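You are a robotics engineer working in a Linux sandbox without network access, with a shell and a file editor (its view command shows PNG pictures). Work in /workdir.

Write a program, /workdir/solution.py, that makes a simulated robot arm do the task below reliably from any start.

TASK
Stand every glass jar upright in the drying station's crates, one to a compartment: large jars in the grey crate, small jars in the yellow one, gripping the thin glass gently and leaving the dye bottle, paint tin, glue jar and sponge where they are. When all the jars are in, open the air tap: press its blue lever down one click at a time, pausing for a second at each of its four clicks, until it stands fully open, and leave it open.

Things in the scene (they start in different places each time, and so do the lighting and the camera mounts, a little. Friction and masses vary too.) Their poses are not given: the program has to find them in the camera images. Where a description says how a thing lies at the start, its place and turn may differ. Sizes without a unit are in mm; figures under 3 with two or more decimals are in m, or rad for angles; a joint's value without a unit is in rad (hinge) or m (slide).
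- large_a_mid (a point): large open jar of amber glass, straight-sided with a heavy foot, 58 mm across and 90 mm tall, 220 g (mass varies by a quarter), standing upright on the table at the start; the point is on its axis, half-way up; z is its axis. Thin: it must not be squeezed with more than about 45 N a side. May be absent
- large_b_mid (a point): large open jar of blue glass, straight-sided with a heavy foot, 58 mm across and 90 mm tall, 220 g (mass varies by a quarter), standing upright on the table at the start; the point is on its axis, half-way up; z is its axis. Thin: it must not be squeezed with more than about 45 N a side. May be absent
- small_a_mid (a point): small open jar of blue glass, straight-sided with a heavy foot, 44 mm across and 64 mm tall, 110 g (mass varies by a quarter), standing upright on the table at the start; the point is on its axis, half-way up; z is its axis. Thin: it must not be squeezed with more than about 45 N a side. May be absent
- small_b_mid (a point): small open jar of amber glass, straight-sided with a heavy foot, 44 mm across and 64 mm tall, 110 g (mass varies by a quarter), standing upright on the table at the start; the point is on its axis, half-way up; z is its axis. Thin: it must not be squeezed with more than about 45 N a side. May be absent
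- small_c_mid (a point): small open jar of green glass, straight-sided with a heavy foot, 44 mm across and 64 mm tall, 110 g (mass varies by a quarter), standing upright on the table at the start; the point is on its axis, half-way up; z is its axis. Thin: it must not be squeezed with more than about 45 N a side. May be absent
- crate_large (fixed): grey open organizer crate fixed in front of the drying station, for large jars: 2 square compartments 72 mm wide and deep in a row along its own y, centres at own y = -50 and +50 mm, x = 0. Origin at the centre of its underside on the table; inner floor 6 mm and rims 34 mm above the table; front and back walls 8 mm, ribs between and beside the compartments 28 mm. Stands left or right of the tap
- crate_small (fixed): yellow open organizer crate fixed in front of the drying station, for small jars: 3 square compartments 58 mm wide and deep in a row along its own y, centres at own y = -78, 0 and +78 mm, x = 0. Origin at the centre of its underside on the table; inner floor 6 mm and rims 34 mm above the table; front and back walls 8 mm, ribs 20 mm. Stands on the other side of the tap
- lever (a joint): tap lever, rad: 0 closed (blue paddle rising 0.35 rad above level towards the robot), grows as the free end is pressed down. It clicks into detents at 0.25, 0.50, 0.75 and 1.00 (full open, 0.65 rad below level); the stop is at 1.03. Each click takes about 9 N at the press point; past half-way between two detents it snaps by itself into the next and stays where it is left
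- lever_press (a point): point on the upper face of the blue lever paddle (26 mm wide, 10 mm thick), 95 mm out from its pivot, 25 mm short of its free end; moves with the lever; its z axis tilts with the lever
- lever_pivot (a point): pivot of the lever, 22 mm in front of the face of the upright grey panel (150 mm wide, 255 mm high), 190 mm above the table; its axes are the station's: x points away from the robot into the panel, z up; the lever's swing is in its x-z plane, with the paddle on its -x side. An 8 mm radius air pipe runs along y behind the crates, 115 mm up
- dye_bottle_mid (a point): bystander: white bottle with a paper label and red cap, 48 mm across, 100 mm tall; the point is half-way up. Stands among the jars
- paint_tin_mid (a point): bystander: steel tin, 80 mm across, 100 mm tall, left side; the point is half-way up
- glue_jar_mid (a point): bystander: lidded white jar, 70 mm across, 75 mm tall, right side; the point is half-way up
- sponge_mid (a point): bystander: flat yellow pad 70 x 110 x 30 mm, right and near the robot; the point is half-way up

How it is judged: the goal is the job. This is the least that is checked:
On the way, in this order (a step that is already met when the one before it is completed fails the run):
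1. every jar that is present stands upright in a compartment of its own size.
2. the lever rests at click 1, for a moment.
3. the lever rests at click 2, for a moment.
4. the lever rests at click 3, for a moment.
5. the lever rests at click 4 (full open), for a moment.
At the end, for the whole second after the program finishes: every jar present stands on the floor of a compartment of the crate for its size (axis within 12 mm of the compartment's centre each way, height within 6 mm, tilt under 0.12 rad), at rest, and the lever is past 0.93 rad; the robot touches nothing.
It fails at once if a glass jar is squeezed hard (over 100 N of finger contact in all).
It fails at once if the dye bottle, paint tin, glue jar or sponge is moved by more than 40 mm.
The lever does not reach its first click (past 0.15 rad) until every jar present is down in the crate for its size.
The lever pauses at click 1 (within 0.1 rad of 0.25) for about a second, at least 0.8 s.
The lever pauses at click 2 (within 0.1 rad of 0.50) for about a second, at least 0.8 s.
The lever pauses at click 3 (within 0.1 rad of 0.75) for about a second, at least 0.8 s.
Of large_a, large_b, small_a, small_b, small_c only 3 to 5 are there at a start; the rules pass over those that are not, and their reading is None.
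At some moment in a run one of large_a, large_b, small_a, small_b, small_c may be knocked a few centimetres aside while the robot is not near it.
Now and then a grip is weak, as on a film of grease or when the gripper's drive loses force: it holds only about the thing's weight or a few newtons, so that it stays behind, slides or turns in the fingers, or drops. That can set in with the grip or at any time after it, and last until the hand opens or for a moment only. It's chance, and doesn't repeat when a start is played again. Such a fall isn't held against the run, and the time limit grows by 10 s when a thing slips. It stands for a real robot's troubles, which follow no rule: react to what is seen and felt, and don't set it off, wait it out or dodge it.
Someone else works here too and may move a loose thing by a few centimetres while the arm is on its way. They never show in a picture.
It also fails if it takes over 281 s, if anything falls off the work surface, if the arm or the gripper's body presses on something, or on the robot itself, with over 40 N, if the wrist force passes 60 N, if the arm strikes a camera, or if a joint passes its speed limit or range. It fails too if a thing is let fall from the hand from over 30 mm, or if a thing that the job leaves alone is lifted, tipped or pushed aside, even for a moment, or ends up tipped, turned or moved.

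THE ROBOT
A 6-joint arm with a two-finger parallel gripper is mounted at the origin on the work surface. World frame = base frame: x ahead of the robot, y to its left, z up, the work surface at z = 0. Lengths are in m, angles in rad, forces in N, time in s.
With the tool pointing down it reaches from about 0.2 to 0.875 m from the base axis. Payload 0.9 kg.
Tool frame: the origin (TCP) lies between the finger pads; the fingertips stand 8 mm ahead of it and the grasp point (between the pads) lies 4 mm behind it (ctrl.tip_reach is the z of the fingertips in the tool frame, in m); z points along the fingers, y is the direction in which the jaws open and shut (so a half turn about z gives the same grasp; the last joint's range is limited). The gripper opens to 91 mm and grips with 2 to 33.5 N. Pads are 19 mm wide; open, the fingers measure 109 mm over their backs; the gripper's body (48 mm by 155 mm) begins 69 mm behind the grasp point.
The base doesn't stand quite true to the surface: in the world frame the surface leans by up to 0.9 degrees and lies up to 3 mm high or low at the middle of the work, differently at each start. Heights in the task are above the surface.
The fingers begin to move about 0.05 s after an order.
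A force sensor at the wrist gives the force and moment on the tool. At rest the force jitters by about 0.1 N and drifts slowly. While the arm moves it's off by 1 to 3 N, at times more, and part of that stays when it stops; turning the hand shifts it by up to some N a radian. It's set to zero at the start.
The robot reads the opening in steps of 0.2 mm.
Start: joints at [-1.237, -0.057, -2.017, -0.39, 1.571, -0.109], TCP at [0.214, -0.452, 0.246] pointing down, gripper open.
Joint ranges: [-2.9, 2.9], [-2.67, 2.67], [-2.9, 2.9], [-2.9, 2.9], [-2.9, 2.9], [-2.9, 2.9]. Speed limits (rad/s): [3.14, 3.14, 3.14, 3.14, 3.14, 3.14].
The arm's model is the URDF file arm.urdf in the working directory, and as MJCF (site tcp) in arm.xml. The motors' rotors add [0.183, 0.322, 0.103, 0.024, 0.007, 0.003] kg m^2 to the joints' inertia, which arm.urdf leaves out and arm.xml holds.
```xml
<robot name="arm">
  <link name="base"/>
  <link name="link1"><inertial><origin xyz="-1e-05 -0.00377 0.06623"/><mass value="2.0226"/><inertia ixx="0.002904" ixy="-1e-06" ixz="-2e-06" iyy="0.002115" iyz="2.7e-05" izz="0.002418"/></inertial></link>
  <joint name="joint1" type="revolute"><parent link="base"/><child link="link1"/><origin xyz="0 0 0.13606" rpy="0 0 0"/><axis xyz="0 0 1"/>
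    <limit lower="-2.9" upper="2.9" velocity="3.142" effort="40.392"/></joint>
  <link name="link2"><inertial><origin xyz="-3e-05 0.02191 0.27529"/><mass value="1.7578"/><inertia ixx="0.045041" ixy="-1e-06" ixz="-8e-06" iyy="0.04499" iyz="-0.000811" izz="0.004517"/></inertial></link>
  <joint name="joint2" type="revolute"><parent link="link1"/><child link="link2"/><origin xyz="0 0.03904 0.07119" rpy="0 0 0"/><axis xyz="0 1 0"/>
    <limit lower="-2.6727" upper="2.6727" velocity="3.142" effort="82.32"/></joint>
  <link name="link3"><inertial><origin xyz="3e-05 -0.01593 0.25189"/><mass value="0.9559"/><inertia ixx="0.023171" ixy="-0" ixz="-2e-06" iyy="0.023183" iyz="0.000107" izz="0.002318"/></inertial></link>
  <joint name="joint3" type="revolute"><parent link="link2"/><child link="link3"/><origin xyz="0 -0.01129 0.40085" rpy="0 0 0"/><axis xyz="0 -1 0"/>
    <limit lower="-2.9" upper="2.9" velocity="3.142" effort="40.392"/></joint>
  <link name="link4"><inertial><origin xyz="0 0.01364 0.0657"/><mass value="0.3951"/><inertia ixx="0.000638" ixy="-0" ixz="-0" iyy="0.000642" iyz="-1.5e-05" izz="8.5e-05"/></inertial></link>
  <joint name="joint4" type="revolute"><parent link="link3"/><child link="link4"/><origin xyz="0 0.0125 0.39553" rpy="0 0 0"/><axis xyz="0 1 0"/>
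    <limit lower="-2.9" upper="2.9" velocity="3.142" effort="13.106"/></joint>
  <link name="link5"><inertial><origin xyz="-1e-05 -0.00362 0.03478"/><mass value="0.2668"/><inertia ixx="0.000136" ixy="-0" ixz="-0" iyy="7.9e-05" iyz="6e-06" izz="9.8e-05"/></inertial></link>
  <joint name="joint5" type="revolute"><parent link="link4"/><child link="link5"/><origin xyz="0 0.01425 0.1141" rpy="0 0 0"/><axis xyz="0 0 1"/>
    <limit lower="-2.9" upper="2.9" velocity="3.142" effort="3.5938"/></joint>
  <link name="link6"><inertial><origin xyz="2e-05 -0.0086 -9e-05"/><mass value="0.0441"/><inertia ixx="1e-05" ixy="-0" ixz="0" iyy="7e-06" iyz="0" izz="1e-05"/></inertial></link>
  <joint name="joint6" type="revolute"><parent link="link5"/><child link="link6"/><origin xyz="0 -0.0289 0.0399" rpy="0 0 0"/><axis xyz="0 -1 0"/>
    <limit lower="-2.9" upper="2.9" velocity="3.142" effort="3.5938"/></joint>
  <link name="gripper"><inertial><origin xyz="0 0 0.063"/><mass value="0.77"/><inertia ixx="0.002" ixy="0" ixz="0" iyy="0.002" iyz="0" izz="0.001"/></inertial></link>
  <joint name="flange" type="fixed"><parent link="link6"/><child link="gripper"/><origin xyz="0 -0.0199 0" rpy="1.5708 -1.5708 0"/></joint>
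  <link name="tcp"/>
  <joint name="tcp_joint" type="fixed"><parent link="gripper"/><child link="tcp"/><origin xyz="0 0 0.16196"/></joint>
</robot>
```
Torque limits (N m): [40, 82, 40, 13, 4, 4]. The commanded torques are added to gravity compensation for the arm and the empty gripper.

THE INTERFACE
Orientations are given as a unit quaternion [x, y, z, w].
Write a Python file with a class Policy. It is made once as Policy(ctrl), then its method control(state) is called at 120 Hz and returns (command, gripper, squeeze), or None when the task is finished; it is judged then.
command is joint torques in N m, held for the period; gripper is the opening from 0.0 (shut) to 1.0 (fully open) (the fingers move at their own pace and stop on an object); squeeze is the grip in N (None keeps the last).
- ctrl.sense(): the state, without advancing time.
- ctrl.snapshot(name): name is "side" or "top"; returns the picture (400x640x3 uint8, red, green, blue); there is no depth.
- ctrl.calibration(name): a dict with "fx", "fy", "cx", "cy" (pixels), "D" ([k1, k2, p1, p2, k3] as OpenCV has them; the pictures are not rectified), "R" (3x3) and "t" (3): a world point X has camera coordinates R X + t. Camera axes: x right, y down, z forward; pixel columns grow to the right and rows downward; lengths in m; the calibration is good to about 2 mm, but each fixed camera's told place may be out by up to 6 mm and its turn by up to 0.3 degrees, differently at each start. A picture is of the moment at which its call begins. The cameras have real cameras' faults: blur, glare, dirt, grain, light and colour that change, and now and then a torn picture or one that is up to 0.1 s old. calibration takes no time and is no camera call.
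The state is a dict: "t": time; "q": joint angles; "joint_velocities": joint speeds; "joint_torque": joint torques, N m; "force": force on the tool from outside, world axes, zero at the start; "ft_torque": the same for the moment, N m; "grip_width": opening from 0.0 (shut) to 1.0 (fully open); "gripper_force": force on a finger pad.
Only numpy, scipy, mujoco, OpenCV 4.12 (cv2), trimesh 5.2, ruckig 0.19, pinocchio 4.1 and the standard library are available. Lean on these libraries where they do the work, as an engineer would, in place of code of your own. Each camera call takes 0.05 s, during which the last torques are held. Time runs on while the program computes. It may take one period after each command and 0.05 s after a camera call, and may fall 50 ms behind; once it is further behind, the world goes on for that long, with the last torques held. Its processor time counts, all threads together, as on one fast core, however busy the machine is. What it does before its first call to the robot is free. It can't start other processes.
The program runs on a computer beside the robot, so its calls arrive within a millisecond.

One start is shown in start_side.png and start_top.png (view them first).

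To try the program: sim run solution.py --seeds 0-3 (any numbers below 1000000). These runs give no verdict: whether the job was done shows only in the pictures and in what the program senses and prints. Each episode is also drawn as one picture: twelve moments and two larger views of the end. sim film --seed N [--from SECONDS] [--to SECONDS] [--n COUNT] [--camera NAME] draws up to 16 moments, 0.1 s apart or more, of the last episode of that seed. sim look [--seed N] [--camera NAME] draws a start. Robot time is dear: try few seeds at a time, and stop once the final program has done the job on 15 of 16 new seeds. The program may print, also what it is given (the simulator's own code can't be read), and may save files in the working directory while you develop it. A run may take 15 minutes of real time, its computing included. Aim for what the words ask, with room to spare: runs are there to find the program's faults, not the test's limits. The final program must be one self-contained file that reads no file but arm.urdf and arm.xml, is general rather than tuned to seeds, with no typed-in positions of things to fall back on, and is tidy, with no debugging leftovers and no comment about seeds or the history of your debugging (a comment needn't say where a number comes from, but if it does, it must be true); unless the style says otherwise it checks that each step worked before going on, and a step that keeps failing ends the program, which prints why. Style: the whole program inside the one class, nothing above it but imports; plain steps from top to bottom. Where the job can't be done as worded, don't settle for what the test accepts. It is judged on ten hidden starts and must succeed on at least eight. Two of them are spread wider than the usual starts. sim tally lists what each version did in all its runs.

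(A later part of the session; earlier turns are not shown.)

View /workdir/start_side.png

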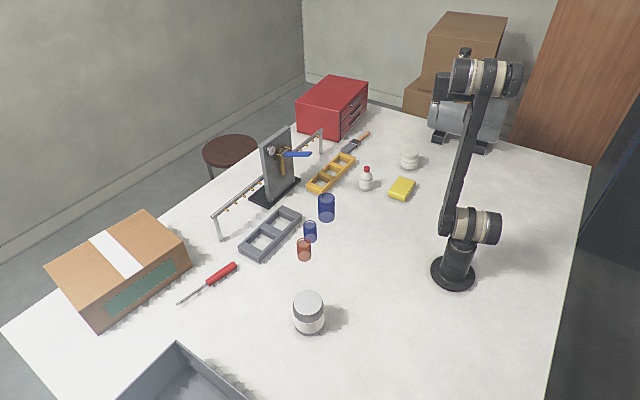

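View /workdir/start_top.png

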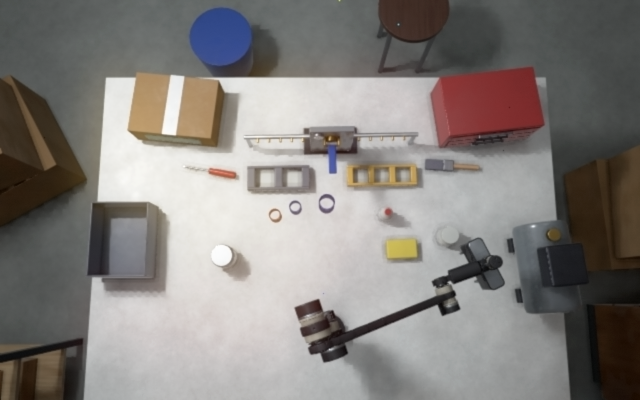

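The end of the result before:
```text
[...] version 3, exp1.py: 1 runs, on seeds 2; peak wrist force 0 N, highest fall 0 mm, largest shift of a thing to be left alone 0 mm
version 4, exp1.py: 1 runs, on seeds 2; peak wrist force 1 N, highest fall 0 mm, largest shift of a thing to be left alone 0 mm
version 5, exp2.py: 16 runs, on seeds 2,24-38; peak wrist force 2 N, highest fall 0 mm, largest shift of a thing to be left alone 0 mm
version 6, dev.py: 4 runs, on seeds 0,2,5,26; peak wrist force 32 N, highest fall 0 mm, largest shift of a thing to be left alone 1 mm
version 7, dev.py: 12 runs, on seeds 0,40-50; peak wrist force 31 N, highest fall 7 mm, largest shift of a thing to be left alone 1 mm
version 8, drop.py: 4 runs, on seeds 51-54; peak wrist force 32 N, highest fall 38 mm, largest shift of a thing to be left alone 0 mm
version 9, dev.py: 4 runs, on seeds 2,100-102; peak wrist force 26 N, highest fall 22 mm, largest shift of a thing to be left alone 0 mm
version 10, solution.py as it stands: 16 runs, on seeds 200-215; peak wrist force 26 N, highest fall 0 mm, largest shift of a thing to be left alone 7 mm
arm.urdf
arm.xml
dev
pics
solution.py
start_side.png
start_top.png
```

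```bash
cd /workdir; sim tally; ls . dev pics | head -120; cat dev/final.log | head -300
```

```text
version 1, grab.py: 1 runs, on seeds 0; peak wrist force 0 N, highest fall 0 mm, largest shift of a thing to be left alone 0 mm
version 2, grab.py: 23 runs, on seeds 1-23; peak wrist force 0 N, highest fall 0 mm, largest shift of a thing to be left alone 0 mm
version 3, exp1.py: 1 runs, on seeds 2; peak wrist force 0 N, highest fall 0 mm, largest shift of a thing to be left alone 0 mm
version 4, exp1.py: 1 runs, on seeds 2; peak wrist force 1 N, highest fall 0 mm, largest shift of a thing to be left alone 0 mm
version 5, exp2.py: 16 runs, on seeds 2,24-38; peak wrist force 2 N, highest fall 0 mm, largest shift of a thing to be left alone 0 mm
version 6, dev.py: 4 runs, on seeds 0,2,5,26; peak wrist force 32 N, highest fall 0 mm, largest shift of a thing to be left alone 1 mm
version 7, dev.py: 12 runs, on seeds 0,40-50; peak wrist force 31 N, highest fall 7 mm, largest shift of a thing to be left alone 1 mm
version 8, drop.py: 4 runs, on seeds 51-54; peak wrist force 32 N, highest fall 38 mm, largest shift of a thing to be left alone 0 mm
version 9, dev.py: 4 runs, on seeds 2,100-102; peak wrist force 26 N, highest fall 22 mm, largest shift of a thing to be left alone 0 mm
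version 10, solution.py as it stands: 16 runs, on seeds 200-215; peak wrist force 26 N, highest fall 0 mm, largest shift of a thing to be left alone 7 mm
.:
arm.urdf
arm.xml
dev
pics
solution.py
start_side.png
start_top.png

dev:
a1.py
a2.py
a3.py
a4.py
a5.py
a6.py
com.py
data
dev.py
devtail.py
drop.py
droptail.py
ed.py
end0.png
end1.png
exp1.py
exp2.py
final.log
g_side.png
g_top.png
go.sh
grab.py
m0.png
m1.png
m2.png
m3.png
o5.txt
o9_1.txt
o9_2.txt
o9_3.txt
o9_4.txt
off.py
p.png
plot.py
runs.log
t1.py
t10.py
t2.py
t3.py
t4.py
t5.py
t6.py
t7.py
t8.py
t9.py
v.py
v2.py
vis.py
z.png
z2.png

pics:
film_26_2.png
film_42_2.png
film_42_24.png
film_42_25.png
film_42_26.png
film_42_27.png
film_42_28.png
film_42_29.png
film_42_30.png
film_42_31.png
film_42_32.png
film_42_33.png
film_42_34.png
film_42_35.png
film_42_36.png
film_42_37.png
film_42_38.png
film_46_0.png
film_46_2.png
film_46_26.png
film_46_5.png
film_58_0.png
film_58_40.png
film_58_41.png
film_58_42.png
film_58_43.png
film_58_44.png
film_58_45.png
film_58_46.png
film_58_47.png
film_58_48.png
film_58_49.png
film_58_50.png
film_62_51.png
film_62_52.png
film_62_53.png
film_62_54.png
film_66_100.png
film_66_101.png
film_66_102.png
film_66_2.png
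film_82_200.png
film_82_201.png
film_82_202.png
film_82_203.png
film_82_204.png
film_82_205.png
film_82_206.png
film_82_207.png
film_82_208.png
film_82_209.png
film_82_210.png
film_82_211.png
film_82_212.png
film_82_213.png
film_82_214.png
film_82_215.png
look_1.png
seed 200: ran (94.16 s, 6.77 s of it while the program computed)
  peaks (forces smoothed over 0.04 s; joint_speed as a share of its limit): {'wrist_N': 25.7, 'joint_speed': 0.52}
  printed:
      16.0 s  jars found: small, large, large
      37.4 s  large jar: stowed
      53.5 s  small jar: stowed
      71.6 s  large jar: stowed
      81.8 s  lever at click 1 (0.24 rad)
      85.0 s  lever at click 2 (0.47 rad)
      88.1 s  lever at click 3 (0.72 rad)
      91.2 s  lever at click 4 (0.96 rad)
      92.9 s  done
seed 201: ran (96.21 s, 6.66 s of it while the program computed)
  peaks (forces smoothed over 0.04 s; joint_speed as a share of its limit): {'wrist_N': 24.23, 'joint_speed': 0.52}; upsets: ['small_a knocked at 12.0 s']
  printed:
      16.0 s  jars found: small, large, small
      35.8 s  small jar: stowed
      56.2 s  small jar: stowed
      73.7 s  large jar: stowed
      83.9 s  lever at click 1 (0.24 rad)
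      87.1 s  lever at click 2 (0.48 rad)
      90.2 s  lever at click 3 (0.73 rad)
      93.2 s  lever at click 4 (0.98 rad)
      94.9 s  done
seed 202: ran (98.79 s, 5.72 s of it while the program computed)
  peaks (forces smoothed over 0.04 s; joint_speed as a share of its limit): {'wrist_N': 25.66, 'joint_speed': 0.52}; upsets: ['large_b knocked at 33.7 s']
  printed:
      16.0 s  jars found: small, large, small
      38.7 s  small jar: stowed
      58.1 s  small jar: stowed
      76.1 s  large jar: stowed
      86.2 s  lever at click 1 (0.24 rad)
      89.4 s  lever at click 2 (0.48 rad)
      92.5 s  lever at click 3 (0.73 rad)
      95.8 s  lever at click 4 (0.98 rad)
      97.5 s  done
seed 203: ran (93.9 s, 6.67 s of it while the program computed)
  peaks (forces smoothed over 0.04 s; joint_speed as a share of its limit): {'wrist_N': 25.38, 'joint_speed': 0.52}; upsets: ['large_b was moved 23 mm at 3.2 s', 'small_c knocked at 14.7 s']
  printed:
      16.0 s  jars found: small, small, large
      35.5 s  small jar: stowed
      54.3 s  large jar: stowed
      71.3 s  small jar: stowed
      81.5 s  lever at click 1 (0.24 rad)
      84.7 s  lever at click 2 (0.48 rad)
      87.7 s  lever at click 3 (0.73 rad)
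      90.9 s  lever at click 4 (0.97 rad)
      92.6 s  done
seed 204: ran (110.69 s, 7.52 s of it while the program computed)
  peaks (forces smoothed over 0.04 s; joint_speed as a share of its limit): {'wrist_N': 24.75, 'joint_speed': 0.52}; upsets: ['large_b knocked at 23.8 s']
  printed:
      16.0 s  jars found: small, small, large
      30.8 s  small jar: it slipped out while being lifted
      47.1 s  small jar: stowed
      68.3 s  large jar: stowed
      88.1 s  small jar: stowed
      98.3 s  lever at click 1 (0.24 rad)
     101.5 s  lever at click 2 (0.48 rad)
     104.7 s  lever at click 3 (0.72 rad)
     107.7 s  lever at click 4 (0.96 rad)
     109.4 s  done
seed 205: ran (102.14 s, 7.46 s of it while the program computed)
  peaks (forces smoothed over 0.04 s; joint_speed as a share of its limit): {'wrist_N': 24.59, 'joint_speed': 0.52}; upsets: ['large_a was moved 21 mm at 3.3 s', 'large_a knocked at 13.6 s']
  printed:
      16.0 s  jars found: small, small, large
      39.5 s  small jar: stowed
      58.4 s  large jar: stowed
      79.5 s  small jar: stowed
      89.7 s  lever at click 1 (0.24 rad)
      93.0 s  lever at click 2 (0.48 rad)
      96.1 s  lever at click 3 (0.72 rad)
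      99.2 s  lever at click 4 (0.96 rad)
     100.8 s  done
seed 206: ran (150.95 s, 8.67 s of it while the program computed)
  peaks (forces smoothed over 0.04 s; joint_speed as a share of its limit): {'wrist_N': 25.52, 'joint_speed': 0.52}; upsets: ['large_a was moved 22 mm at 22.2 s', 'small_a knocked at 67.2 s']
  printed:
      16.0 s  jars found: small, small, small, large, large
      29.9 s  small jar: something has been moved
      49.0 s  small jar: stowed
      70.2 s  small jar: stowed
      88.0 s  large jar: stowed
     109.6 s  small jar: stowed
     128.1 s  large jar: stowed
     138.4 s  lever at click 1 (0.24 rad)
     141.6 s  lever at click 2 (0.48 rad)
     144.7 s  lever at click 3 (0.73 rad)
     148.0 s  lever at click 4 (0.98 rad)
     149.7 s  done
seed 207: ran (95.05 s, 6.58 s of it while the program computed)
  peaks (forces smoothed over 0.04 s; joint_speed as a share of its limit): {'wrist_N': 25.97, 'joint_speed': 0.52}; upsets: ['large_a was moved 16 mm at 3.1 s', 'large_b knocked at 52.4 s']
  printed:
      16.0 s  jars found: large, small, large
      38.2 s  small jar: stowed
      54.6 s  large jar: stowed
      72.1 s  large jar: stowed
      82.4 s  lever at click 1 (0.24 rad)
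      85.6 s  lever at click 2 (0.49 rad)
      88.8 s  lever at click 3 (0.73 rad)
      92.1 s  lever at click 4 (0.98 rad)
      93.8 s  done
seed 208: ran (98.23 s, 6.0 s of it while the program computed)
  peaks (forces smoothed over 0.04 s; joint_speed as a share of its limit): {'wrist_N': 25.72, 'joint_speed': 0.53}; upsets: ['large_a knocked at 31.3 s']
  printed:
      15.9 s  jars found: large, small, large
      36.1 s  large jar: stowed
      54.3 s  small jar: stowed
      75.4 s  large jar: stowed
      85.6 s  lever at click 1 (0.24 rad)
      88.8 s  lever at click 2 (0.48 rad)
      92.0 s  lever at click 3 (0.73 rad)
      95.3 s  lever at click 4 (0.98 rad)
      96.9 s  done
seed 209: ran (131.88 s, 7.47 s of it while the program computed)
  peaks (forces smoothed over 0.04 s; joint_speed as a share of its limit): {'wrist_N': 25.53, 'joint_speed': 0.52}
  printed:
      15.9 s  jars found: small, large, small, small, large
      36.9 s  small jar: stowed
      56.0 s  small jar: stowed
      72.3 s  large jar: stowed
      89.5 s  large jar: stowed
     109.3 s  small jar: stowed
     119.4 s  lever at click 1 (0.24 rad)
     122.6 s  lever at click 2 (0.48 rad)
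     125.8 s  lever at click 3 (0.73 rad)
     128.9 s  lever at click 4 (0.98 rad)
     130.6 s  done
seed 210: ran (102.65 s, 6.28 s of it while the program computed)
  peaks (forces smoothed over 0.04 s; joint_speed as a share of its limit): {'wrist_N': 25.56, 'joint_speed': 0.51}; upsets: ['large_b was moved 23 mm at 8.3 s', 'small_a knocked at 42.3 s']
  printed:
      15.9 s  jars found: large, small, small
      39.6 s  small jar: stowed
      59.7 s  small jar: stowed
      79.9 s  large jar: stowed
      90.2 s  lever at click 1 (0.24 rad)
      93.4 s  lever at click 2 (0.48 rad)
      96.5 s  lever at click 3 (0.73 rad)
      99.7 s  lever at click 4 (0.97 rad)
     101.3 s  done
seed 211: ran (127.15 s, 7.67 s of it while the program computed)
  peaks (forces smoothed over 0.04 s; joint_speed as a share of its limit): {'wrist_N': 25.45, 'joint_speed': 0.52}; upsets: ['large_a was moved 22 mm at 6.4 s', 'small_c knocked at 28.1 s']
  printed:
      16.0 s  jars found: large, small, small, small
      35.8 s  small jar: stowed
      53.1 s  large jar: stowed
      75.4 s  small jar: stowed
      86.5 s  small jar: it slipped out while being lifted
     104.3 s  small jar: stowed
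     114.5 s  lever at click 1 (0.24 rad)
     117.8 s  lever at click 2 (0.49 rad)
     120.9 s  lever at click 3 (0.74 rad)
     124.2 s  lever at click 4 (0.99 rad)
     125.8 s  done
seed 212: ran (120.94 s, 7.01 s of it while the program computed)
  peaks (forces smoothed over 0.04 s; joint_speed as a share of its limit): {'wrist_N': 24.98, 'joint_speed': 0.52}
  printed:
      16.0 s  jars found: large, small, small, large
      38.0 s  small jar: stowed
      58.6 s  large jar: stowed
      80.1 s  small jar: stowed
      98.5 s  large jar: stowed
     108.5 s  lever at click 1 (0.24 rad)
     111.8 s  lever at click 2 (0.47 rad)
     114.9 s  lever at click 3 (0.72 rad)
     118.0 s  lever at click 4 (0.96 rad)
     119.6 s  done
seed 213: ran (133.1 s, 8.57 s of it while the program computed)
  peaks (forces smoothed over 0.04 s; joint_speed as a share of its limit): {'wrist_N': 25.58, 'joint_speed': 0.52}
  printed:
      16.0 s  jars found: large, small, small, small, large
      36.6 s  small jar: stowed
      53.0 s  small jar: stowed
      72.5 s  large jar: stowed
      92.2 s  small jar: stowed
     110.4 s  large jar: stowed
     120.7 s  lever at click 1 (0.24 rad)
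     123.9 s  lever at click 2 (0.48 rad)
     127.0 s  lever at click 3 (0.73 rad)
     130.1 s  lever at click 4 (0.98 rad)
     131.8 s  done
seed 214: ran (102.72 s, 7.72 s of it while the program computed)
  peaks (forces smoothed over 0.04 s; joint_speed as a share of its limit): {'wrist_N': 24.42, 'joint_speed': 0.52}; upsets: ['large_a was moved 24 mm at 2.6 s', 'small_b knocked at 21.9 s']
  printed:
      16.0 s  jars found: small, large, small
      28.8 s  small jar: something has been moved
      45.8 s  small jar: stowed
      62.4 s  large jar: stowed
      80.2 s  small jar: stowed
      90.3 s  lever at click 1 (0.24 rad)
      93.6 s  lever at click 2 (0.48 rad)
      96.7 s  lever at click 3 (0.72 rad)
      99.8 s  lever at click 4 (0.97 rad)
     101.4 s  done
seed 215: ran (136.42 s, 8.07 s of it while the program computed)
  peaks (forces smoothed over 0.04 s; joint_speed as a share of its limit): {'wrist_N': 25.98, 'joint_speed': 0.52}; upsets: ['large_a was moved 25 mm at 2.6 s', 'large_a knocked at 55.4 s']
  printed:
      16.0 s  jars found: large, small, large, small, small
      38.4 s  small jar: stowed
      57.7 s  small jar: stowed
      75.0 s  large jar: stowed
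      95.2 s  small jar: stowed
     113.4 s  large jar: stowed
     123.8 s  lever at click 1 (0.24 rad)
     127.0 s  lever at click 2 (0.49 rad)
     130.2 s  lever at click 3 (0.73 rad)
     133.5 s  lever at click 4 (0.98 rad)
     135.1 s  done
seed 200 drawn, picture: /workdir/pics/film_82_200.png
seed 201 drawn, picture: /workdir/pics/film_82_201.png
seed 202 drawn, picture: /workdir/pics/film_82_202.png
seed 203 drawn, picture: /workdir/pics/film_82_203.png
seed 204 drawn, picture: /workdir/pics/film_82_204.png
seed 205 drawn, picture: /workdir/pics/film_82_205.png
seed 206 drawn, picture: /workdir/pics/film_82_206.png
seed 207 drawn, picture: /workdir/pics/film_82_207.png
seed 208 drawn, picture: /workdir/pics/film_82_208.png
seed 209 drawn, picture: /workdir/pics/film_82_209.png
seed 210 drawn, picture: /workdir/pics/film_82_210.png
seed 211 drawn, picture: /workdir/pics/film_82_211.png
seed 212 drawn, picture: /workdir/pics/film_82_212.png
seed 213 drawn, picture: /workdir/pics/film_82_213.png
seed 214 drawn, picture: /workdir/pics/film_82_214.png
seed 215 drawn, picture: /workdir/pics/film_82_215.png
16 run
```

```bash
cd /workdir; sim film --help; sim film --seed 215 --n 2 --camera top; ls -t pics | head -3; python -c "
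import cv2,glob,os
f=sorted(glob.glob('pics/*'),key=os.path.getmtime)[-1];print(f,cv2.imread(f).shape)"
```

```text
usage: sim film [-h] [--seed SEED] [--from START] [--to STOP] [--n N]
                [--camera CAMERA]

options:
  -h, --help       show this help message and exit
  --seed SEED
  --from START
  --to STOP
  --n N
  --camera CAMERA
picture: /workdir/pics/part_1_215.png
part_1_215.png
film_82_215.png
film_82_214.png
pics/part_1_215.png (450, 1200, 3)
```

```bash
cd /workdir; for s in $(seq 200 214); do sim film --seed $s --n 2 --camera top; done; ls pics/part*
```

View /workdir/pics/part_1_215.png

```text
picture: /workdir/pics/part_2_200.png
picture: /workdir/pics/part_3_201.png
picture: /workdir/pics/part_4_202.png
picture: /workdir/pics/part_5_203.png
picture: /workdir/pics/part_6_204.png
picture: /workdir/pics/part_7_205.png
picture: /workdir/pics/part_8_206.png
picture: /workdir/pics/part_9_207.png
picture: /workdir/pics/part_10_208.png
picture: /workdir/pics/part_11_209.png
picture: /workdir/pics/part_12_210.png
picture: /workdir/pics/part_13_211.png
picture: /workdir/pics/part_14_212.png
picture: /workdir/pics/part_15_213.png
picture: /workdir/pics/part_16_214.png
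pics/part_0_0.png
pics/part_10_208.png
pics/part_11_209.png
pics/part_12_210.png
pics/part_13_211.png
pics/part_14_212.png
pics/part_15_213.png
pics/part_16_214.png
pics/part_1_215.png
pics/part_2_200.png
pics/part_3_201.png
pics/part_4_202.png
pics/part_5_203.png
pics/part_6_204.png
pics/part_7_205.png
pics/part_8_206.png
pics/part_9_207.png
```

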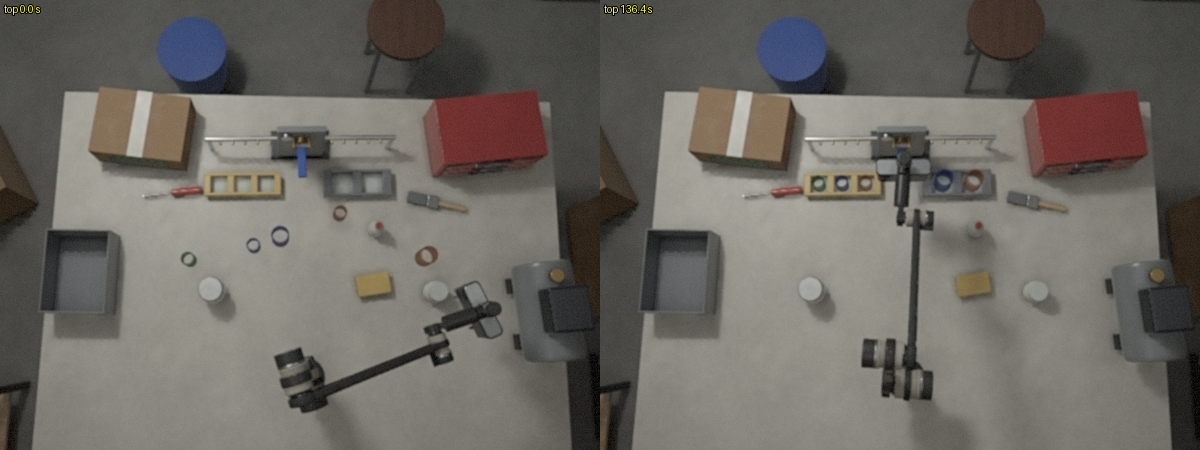

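```bash
cd /workdir; cat > dev/diff.py <<'E'
import cv2,glob,numpy as np
T=[]
for s in range(200,216):
    im=cv2.imread(glob.glob(f'pics/part_*_{s}.png')[0]).astype(np.float32)
    a,b=im[:,:600],im[:,600:]
    b=b*(np.median(a[200:400,100:500],axis=(0,1))/np.median(b[200:400,100:500],axis=(0,1)))
    d=cv2.GaussianBlur(b-a,(0,0),0.8)
    d=np.clip(128+3*d,0,255)[150:350,120:520].astype(np.uint8)
    d=cv2.resize(d,None,fx=2,fy=2)
    cv2.putText(d,str(s),(5,20),0,0.7,(0,255,255),2);T.append(d)
for k in range(2):
    cv2.imwrite(f'dev/d{k}.png',np.vstack([np.hstack(T[8*k+2*i:8*k+2*i+2]) for i in range(4)]))
E
python dev/diff.py
```

View /workdir/dev/d0.png

View /workdir/dev/d1.png

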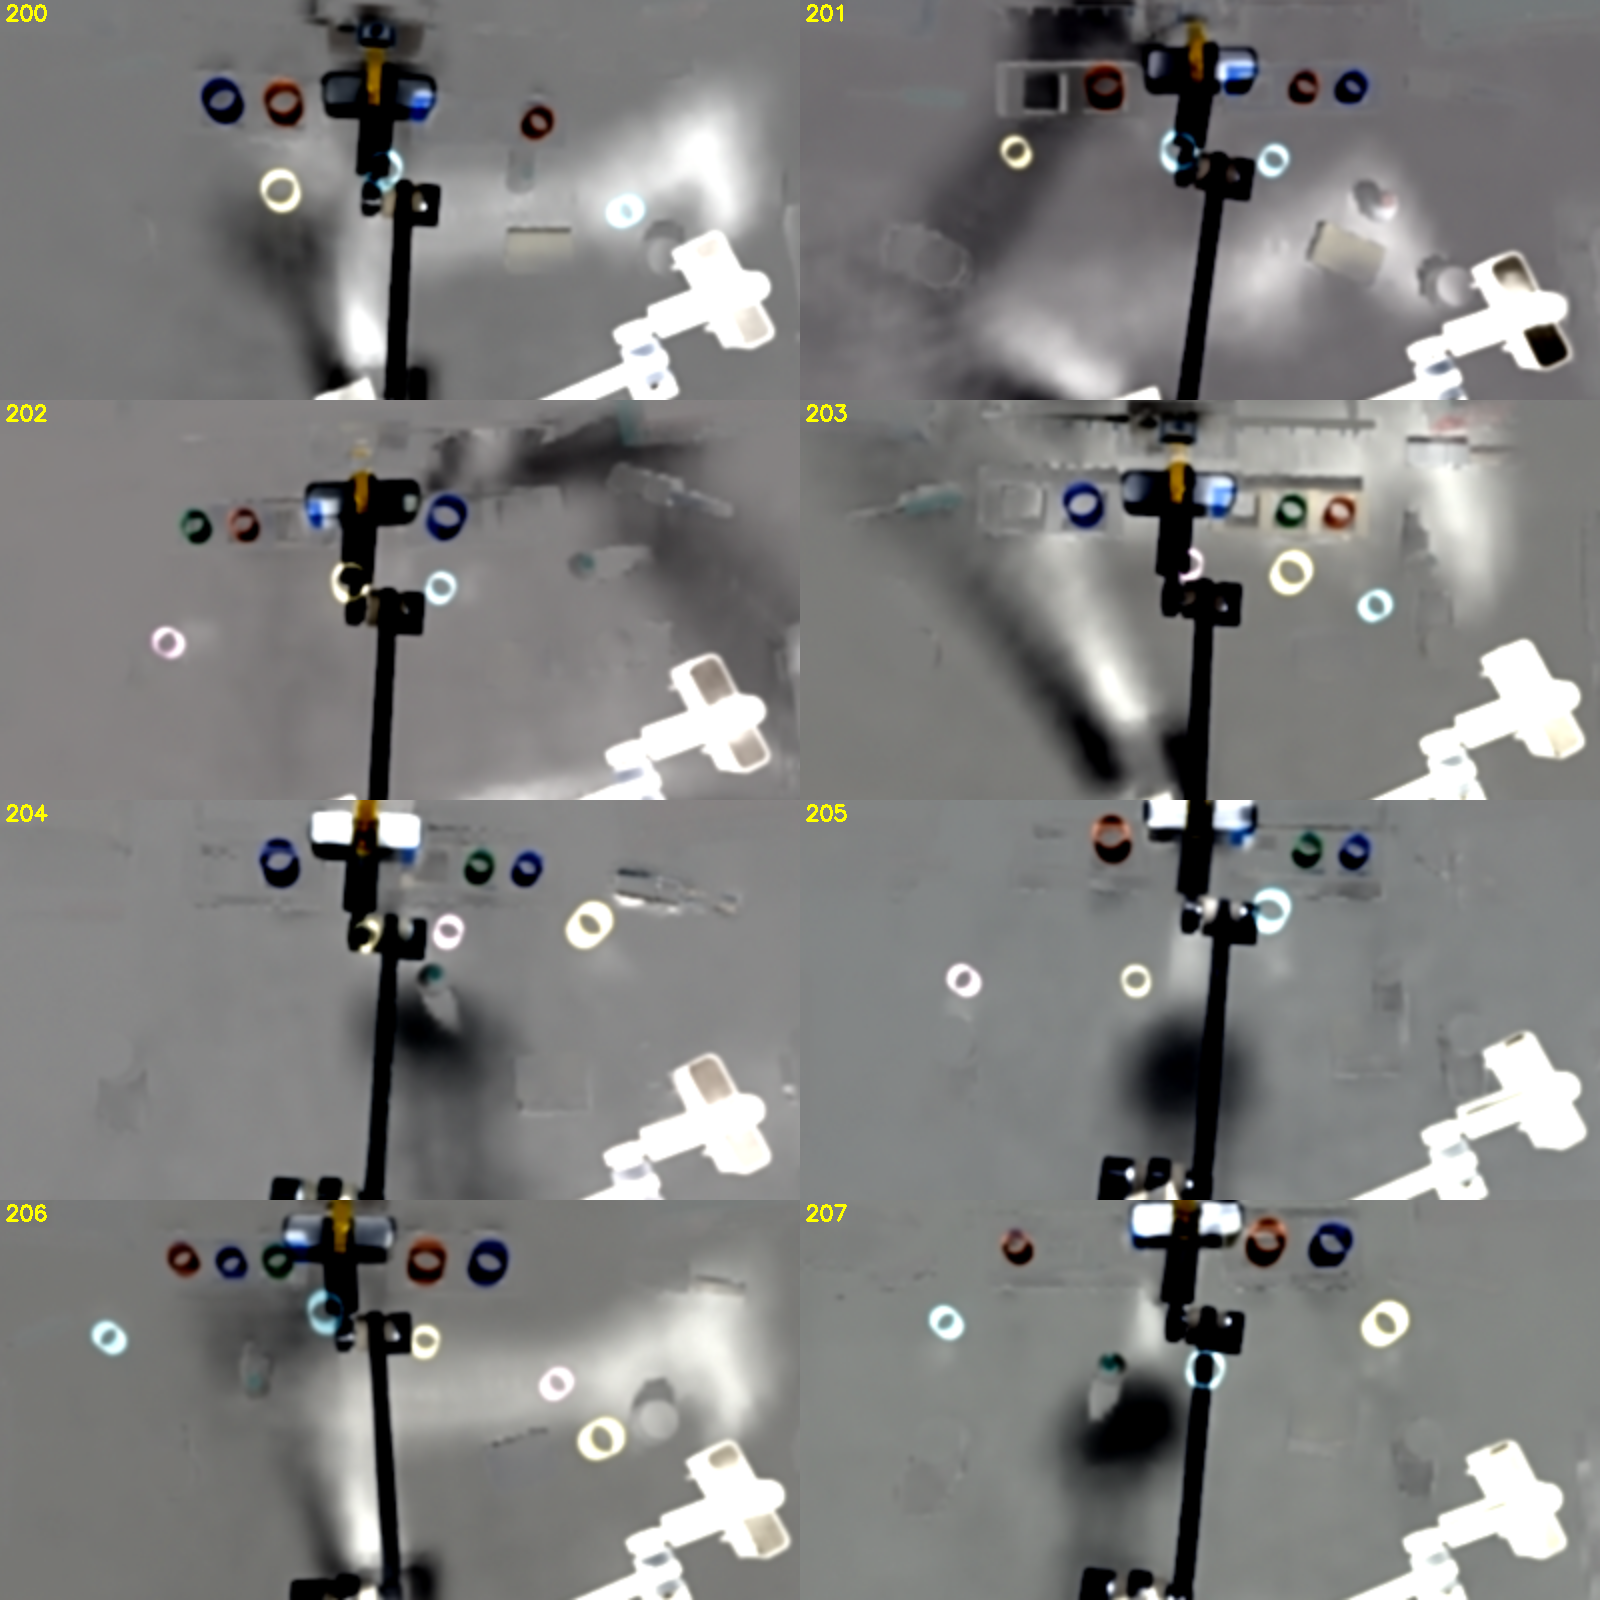

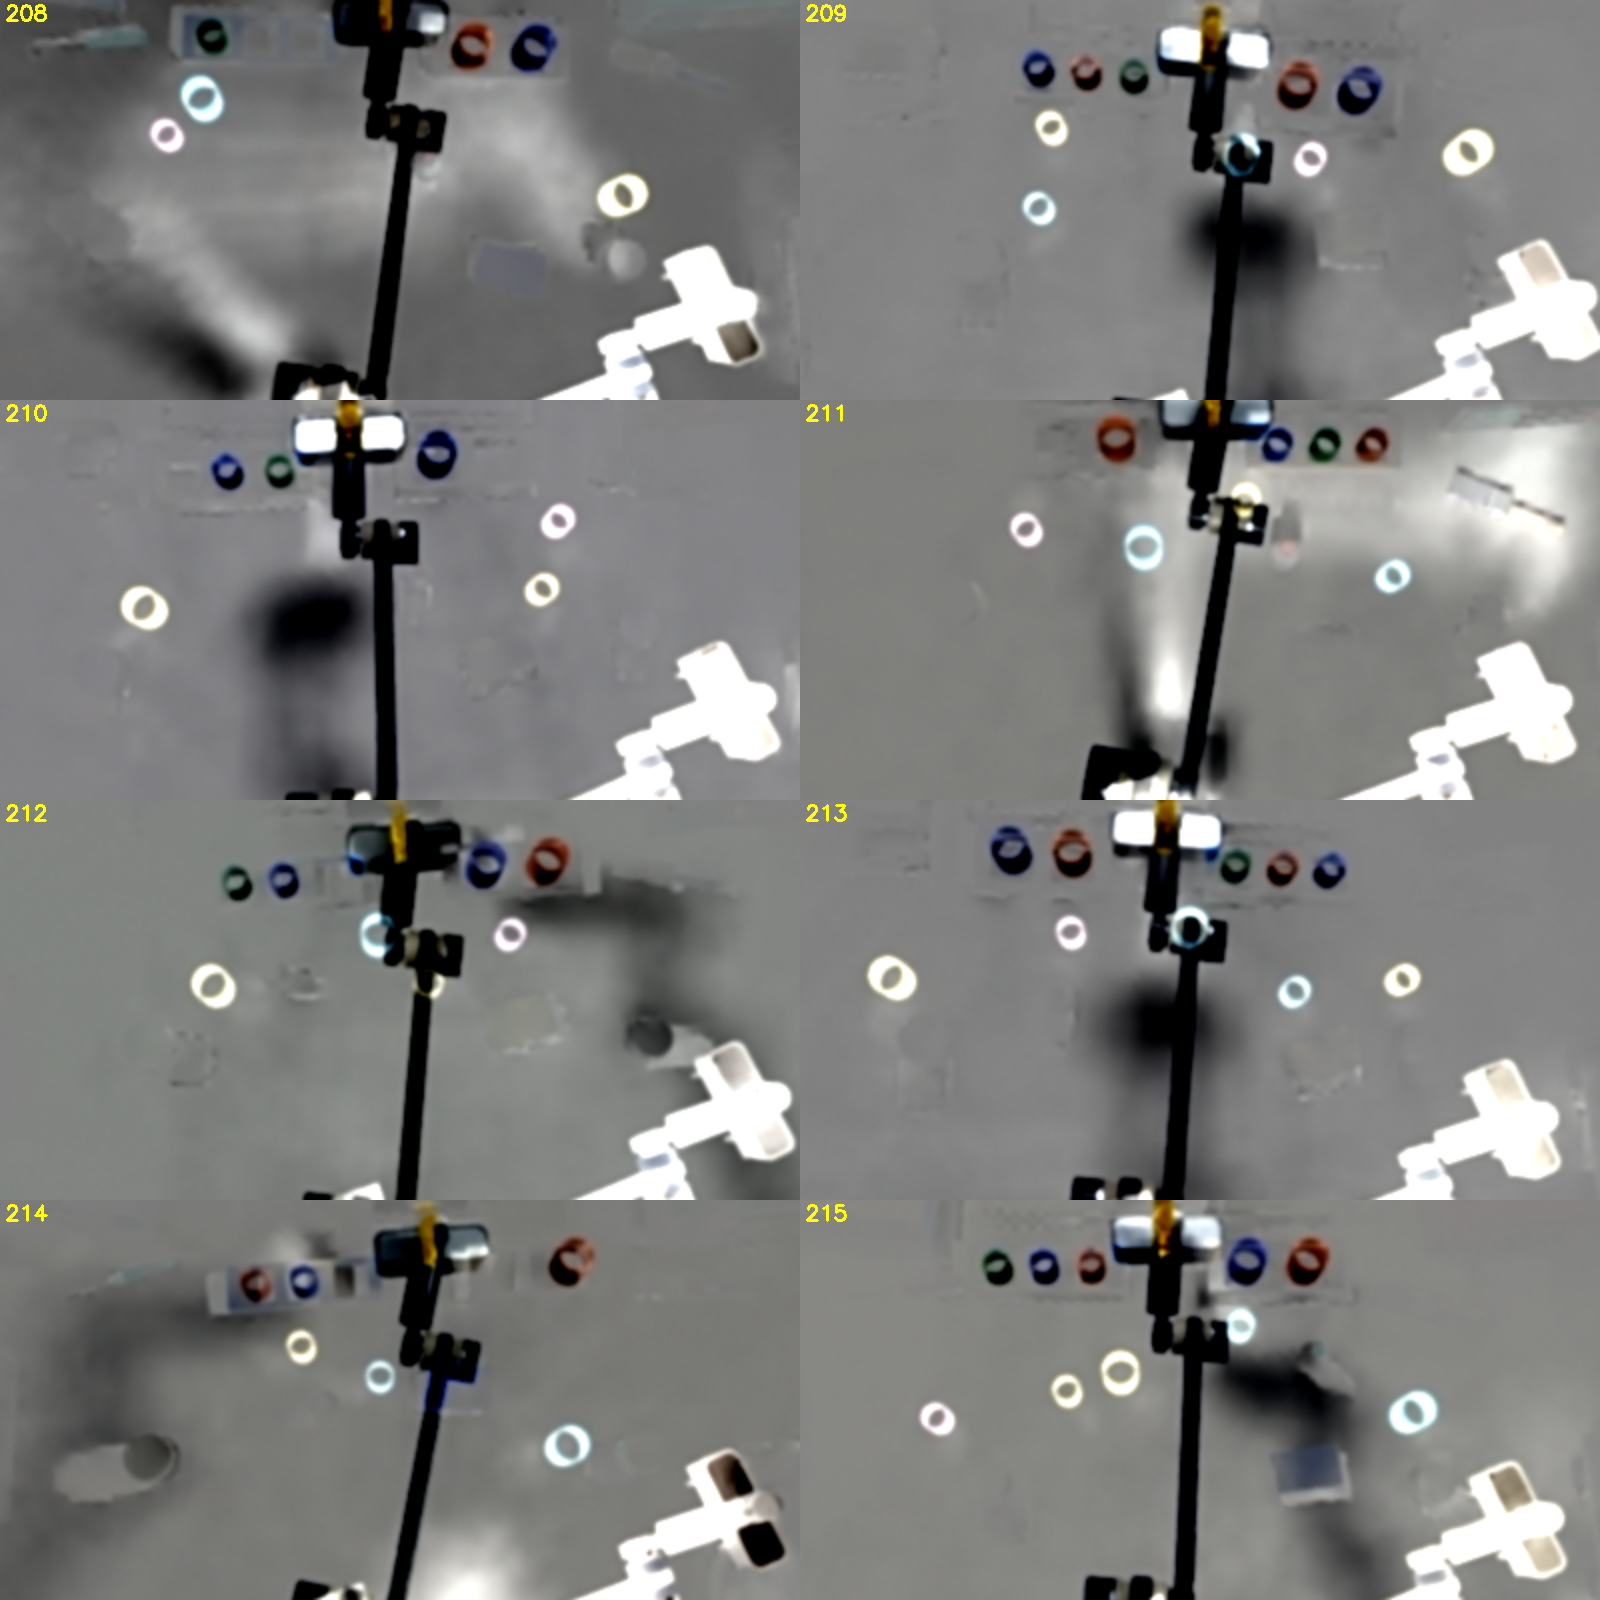

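```bash
cd /workdir; sim film --seed 204 --from 23 --to 26 --n 2 --camera top;  sim film --seed 204 --from 26 --to 110 --n 2 --camera top; sim film --seed 204 --from 0 --to 23 --n 2 --camera top; cat > dev/diff2.py <<'E'
import cv2,glob,os,numpy as np
fs=sorted(glob.glob('pics/part_*_204.png'),key=os.path.getmtime)[-3:]
R=[]
for f in [fs[2],fs[0],fs[1]]:
    im=cv2.imread(f).astype(np.float32)
    a,b=im[:,:600],im[:,600:]
    b=b*(np.median(a[200:400,100:500],axis=(0,1))/np.median(b[200:400,100:500],axis=(0,1)))
    d=np.clip(128+3*cv2.GaussianBlur(b-a,(0,0),0.8),0,255)
    row=[]
    for x in (a,b,d):
        c=cv2.resize(np.clip(x[150:260,360:510],0,255).astype(np.uint8),None,fx=3.5,fy=3.5,interpolation=cv2.INTER_CUBIC)
        c[:18,:90]=np.clip(x[:18,:90],0,255); row.append(c)
    R.append(np.hstack(row))
cv2.imwrite('dev/d2.png',np.vstack(R))
E
python dev/diff2.py
```

View /workdir/dev/d2.png

```text
picture: /workdir/pics/part_17_204.png
picture: /workdir/pics/part_18_204.png
picture: /workdir/pics/part_19_204.png
```

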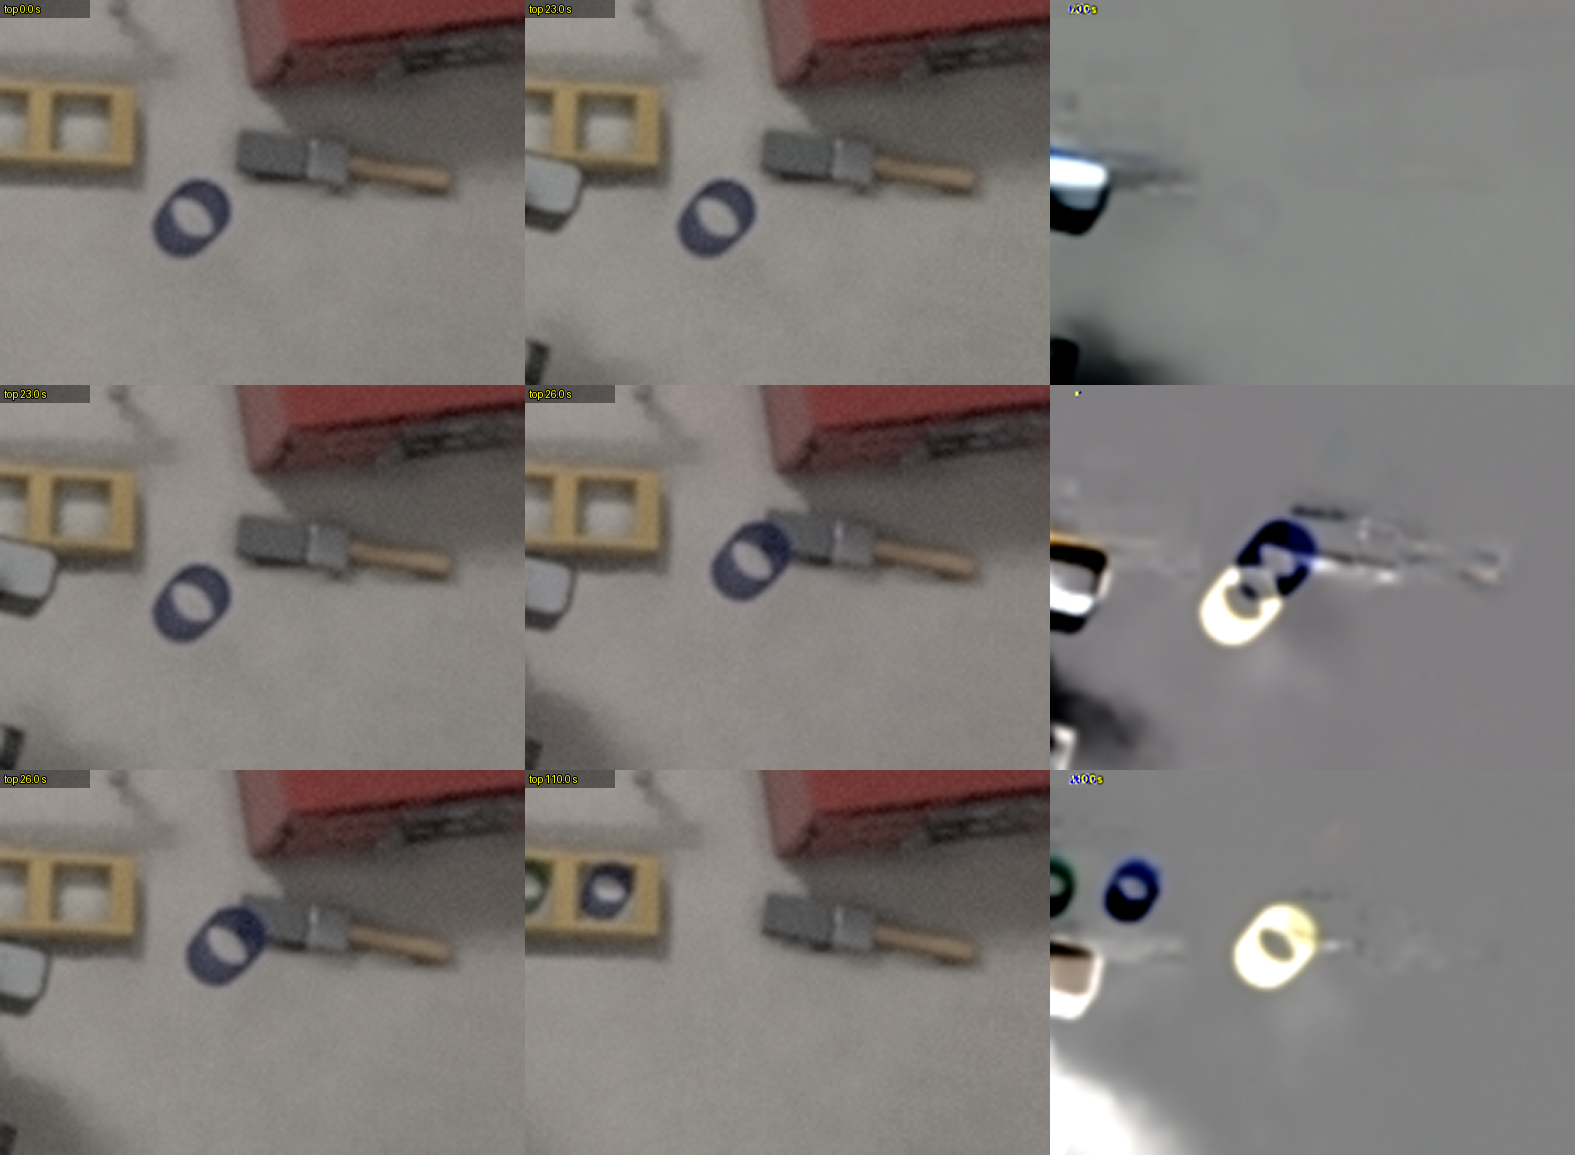

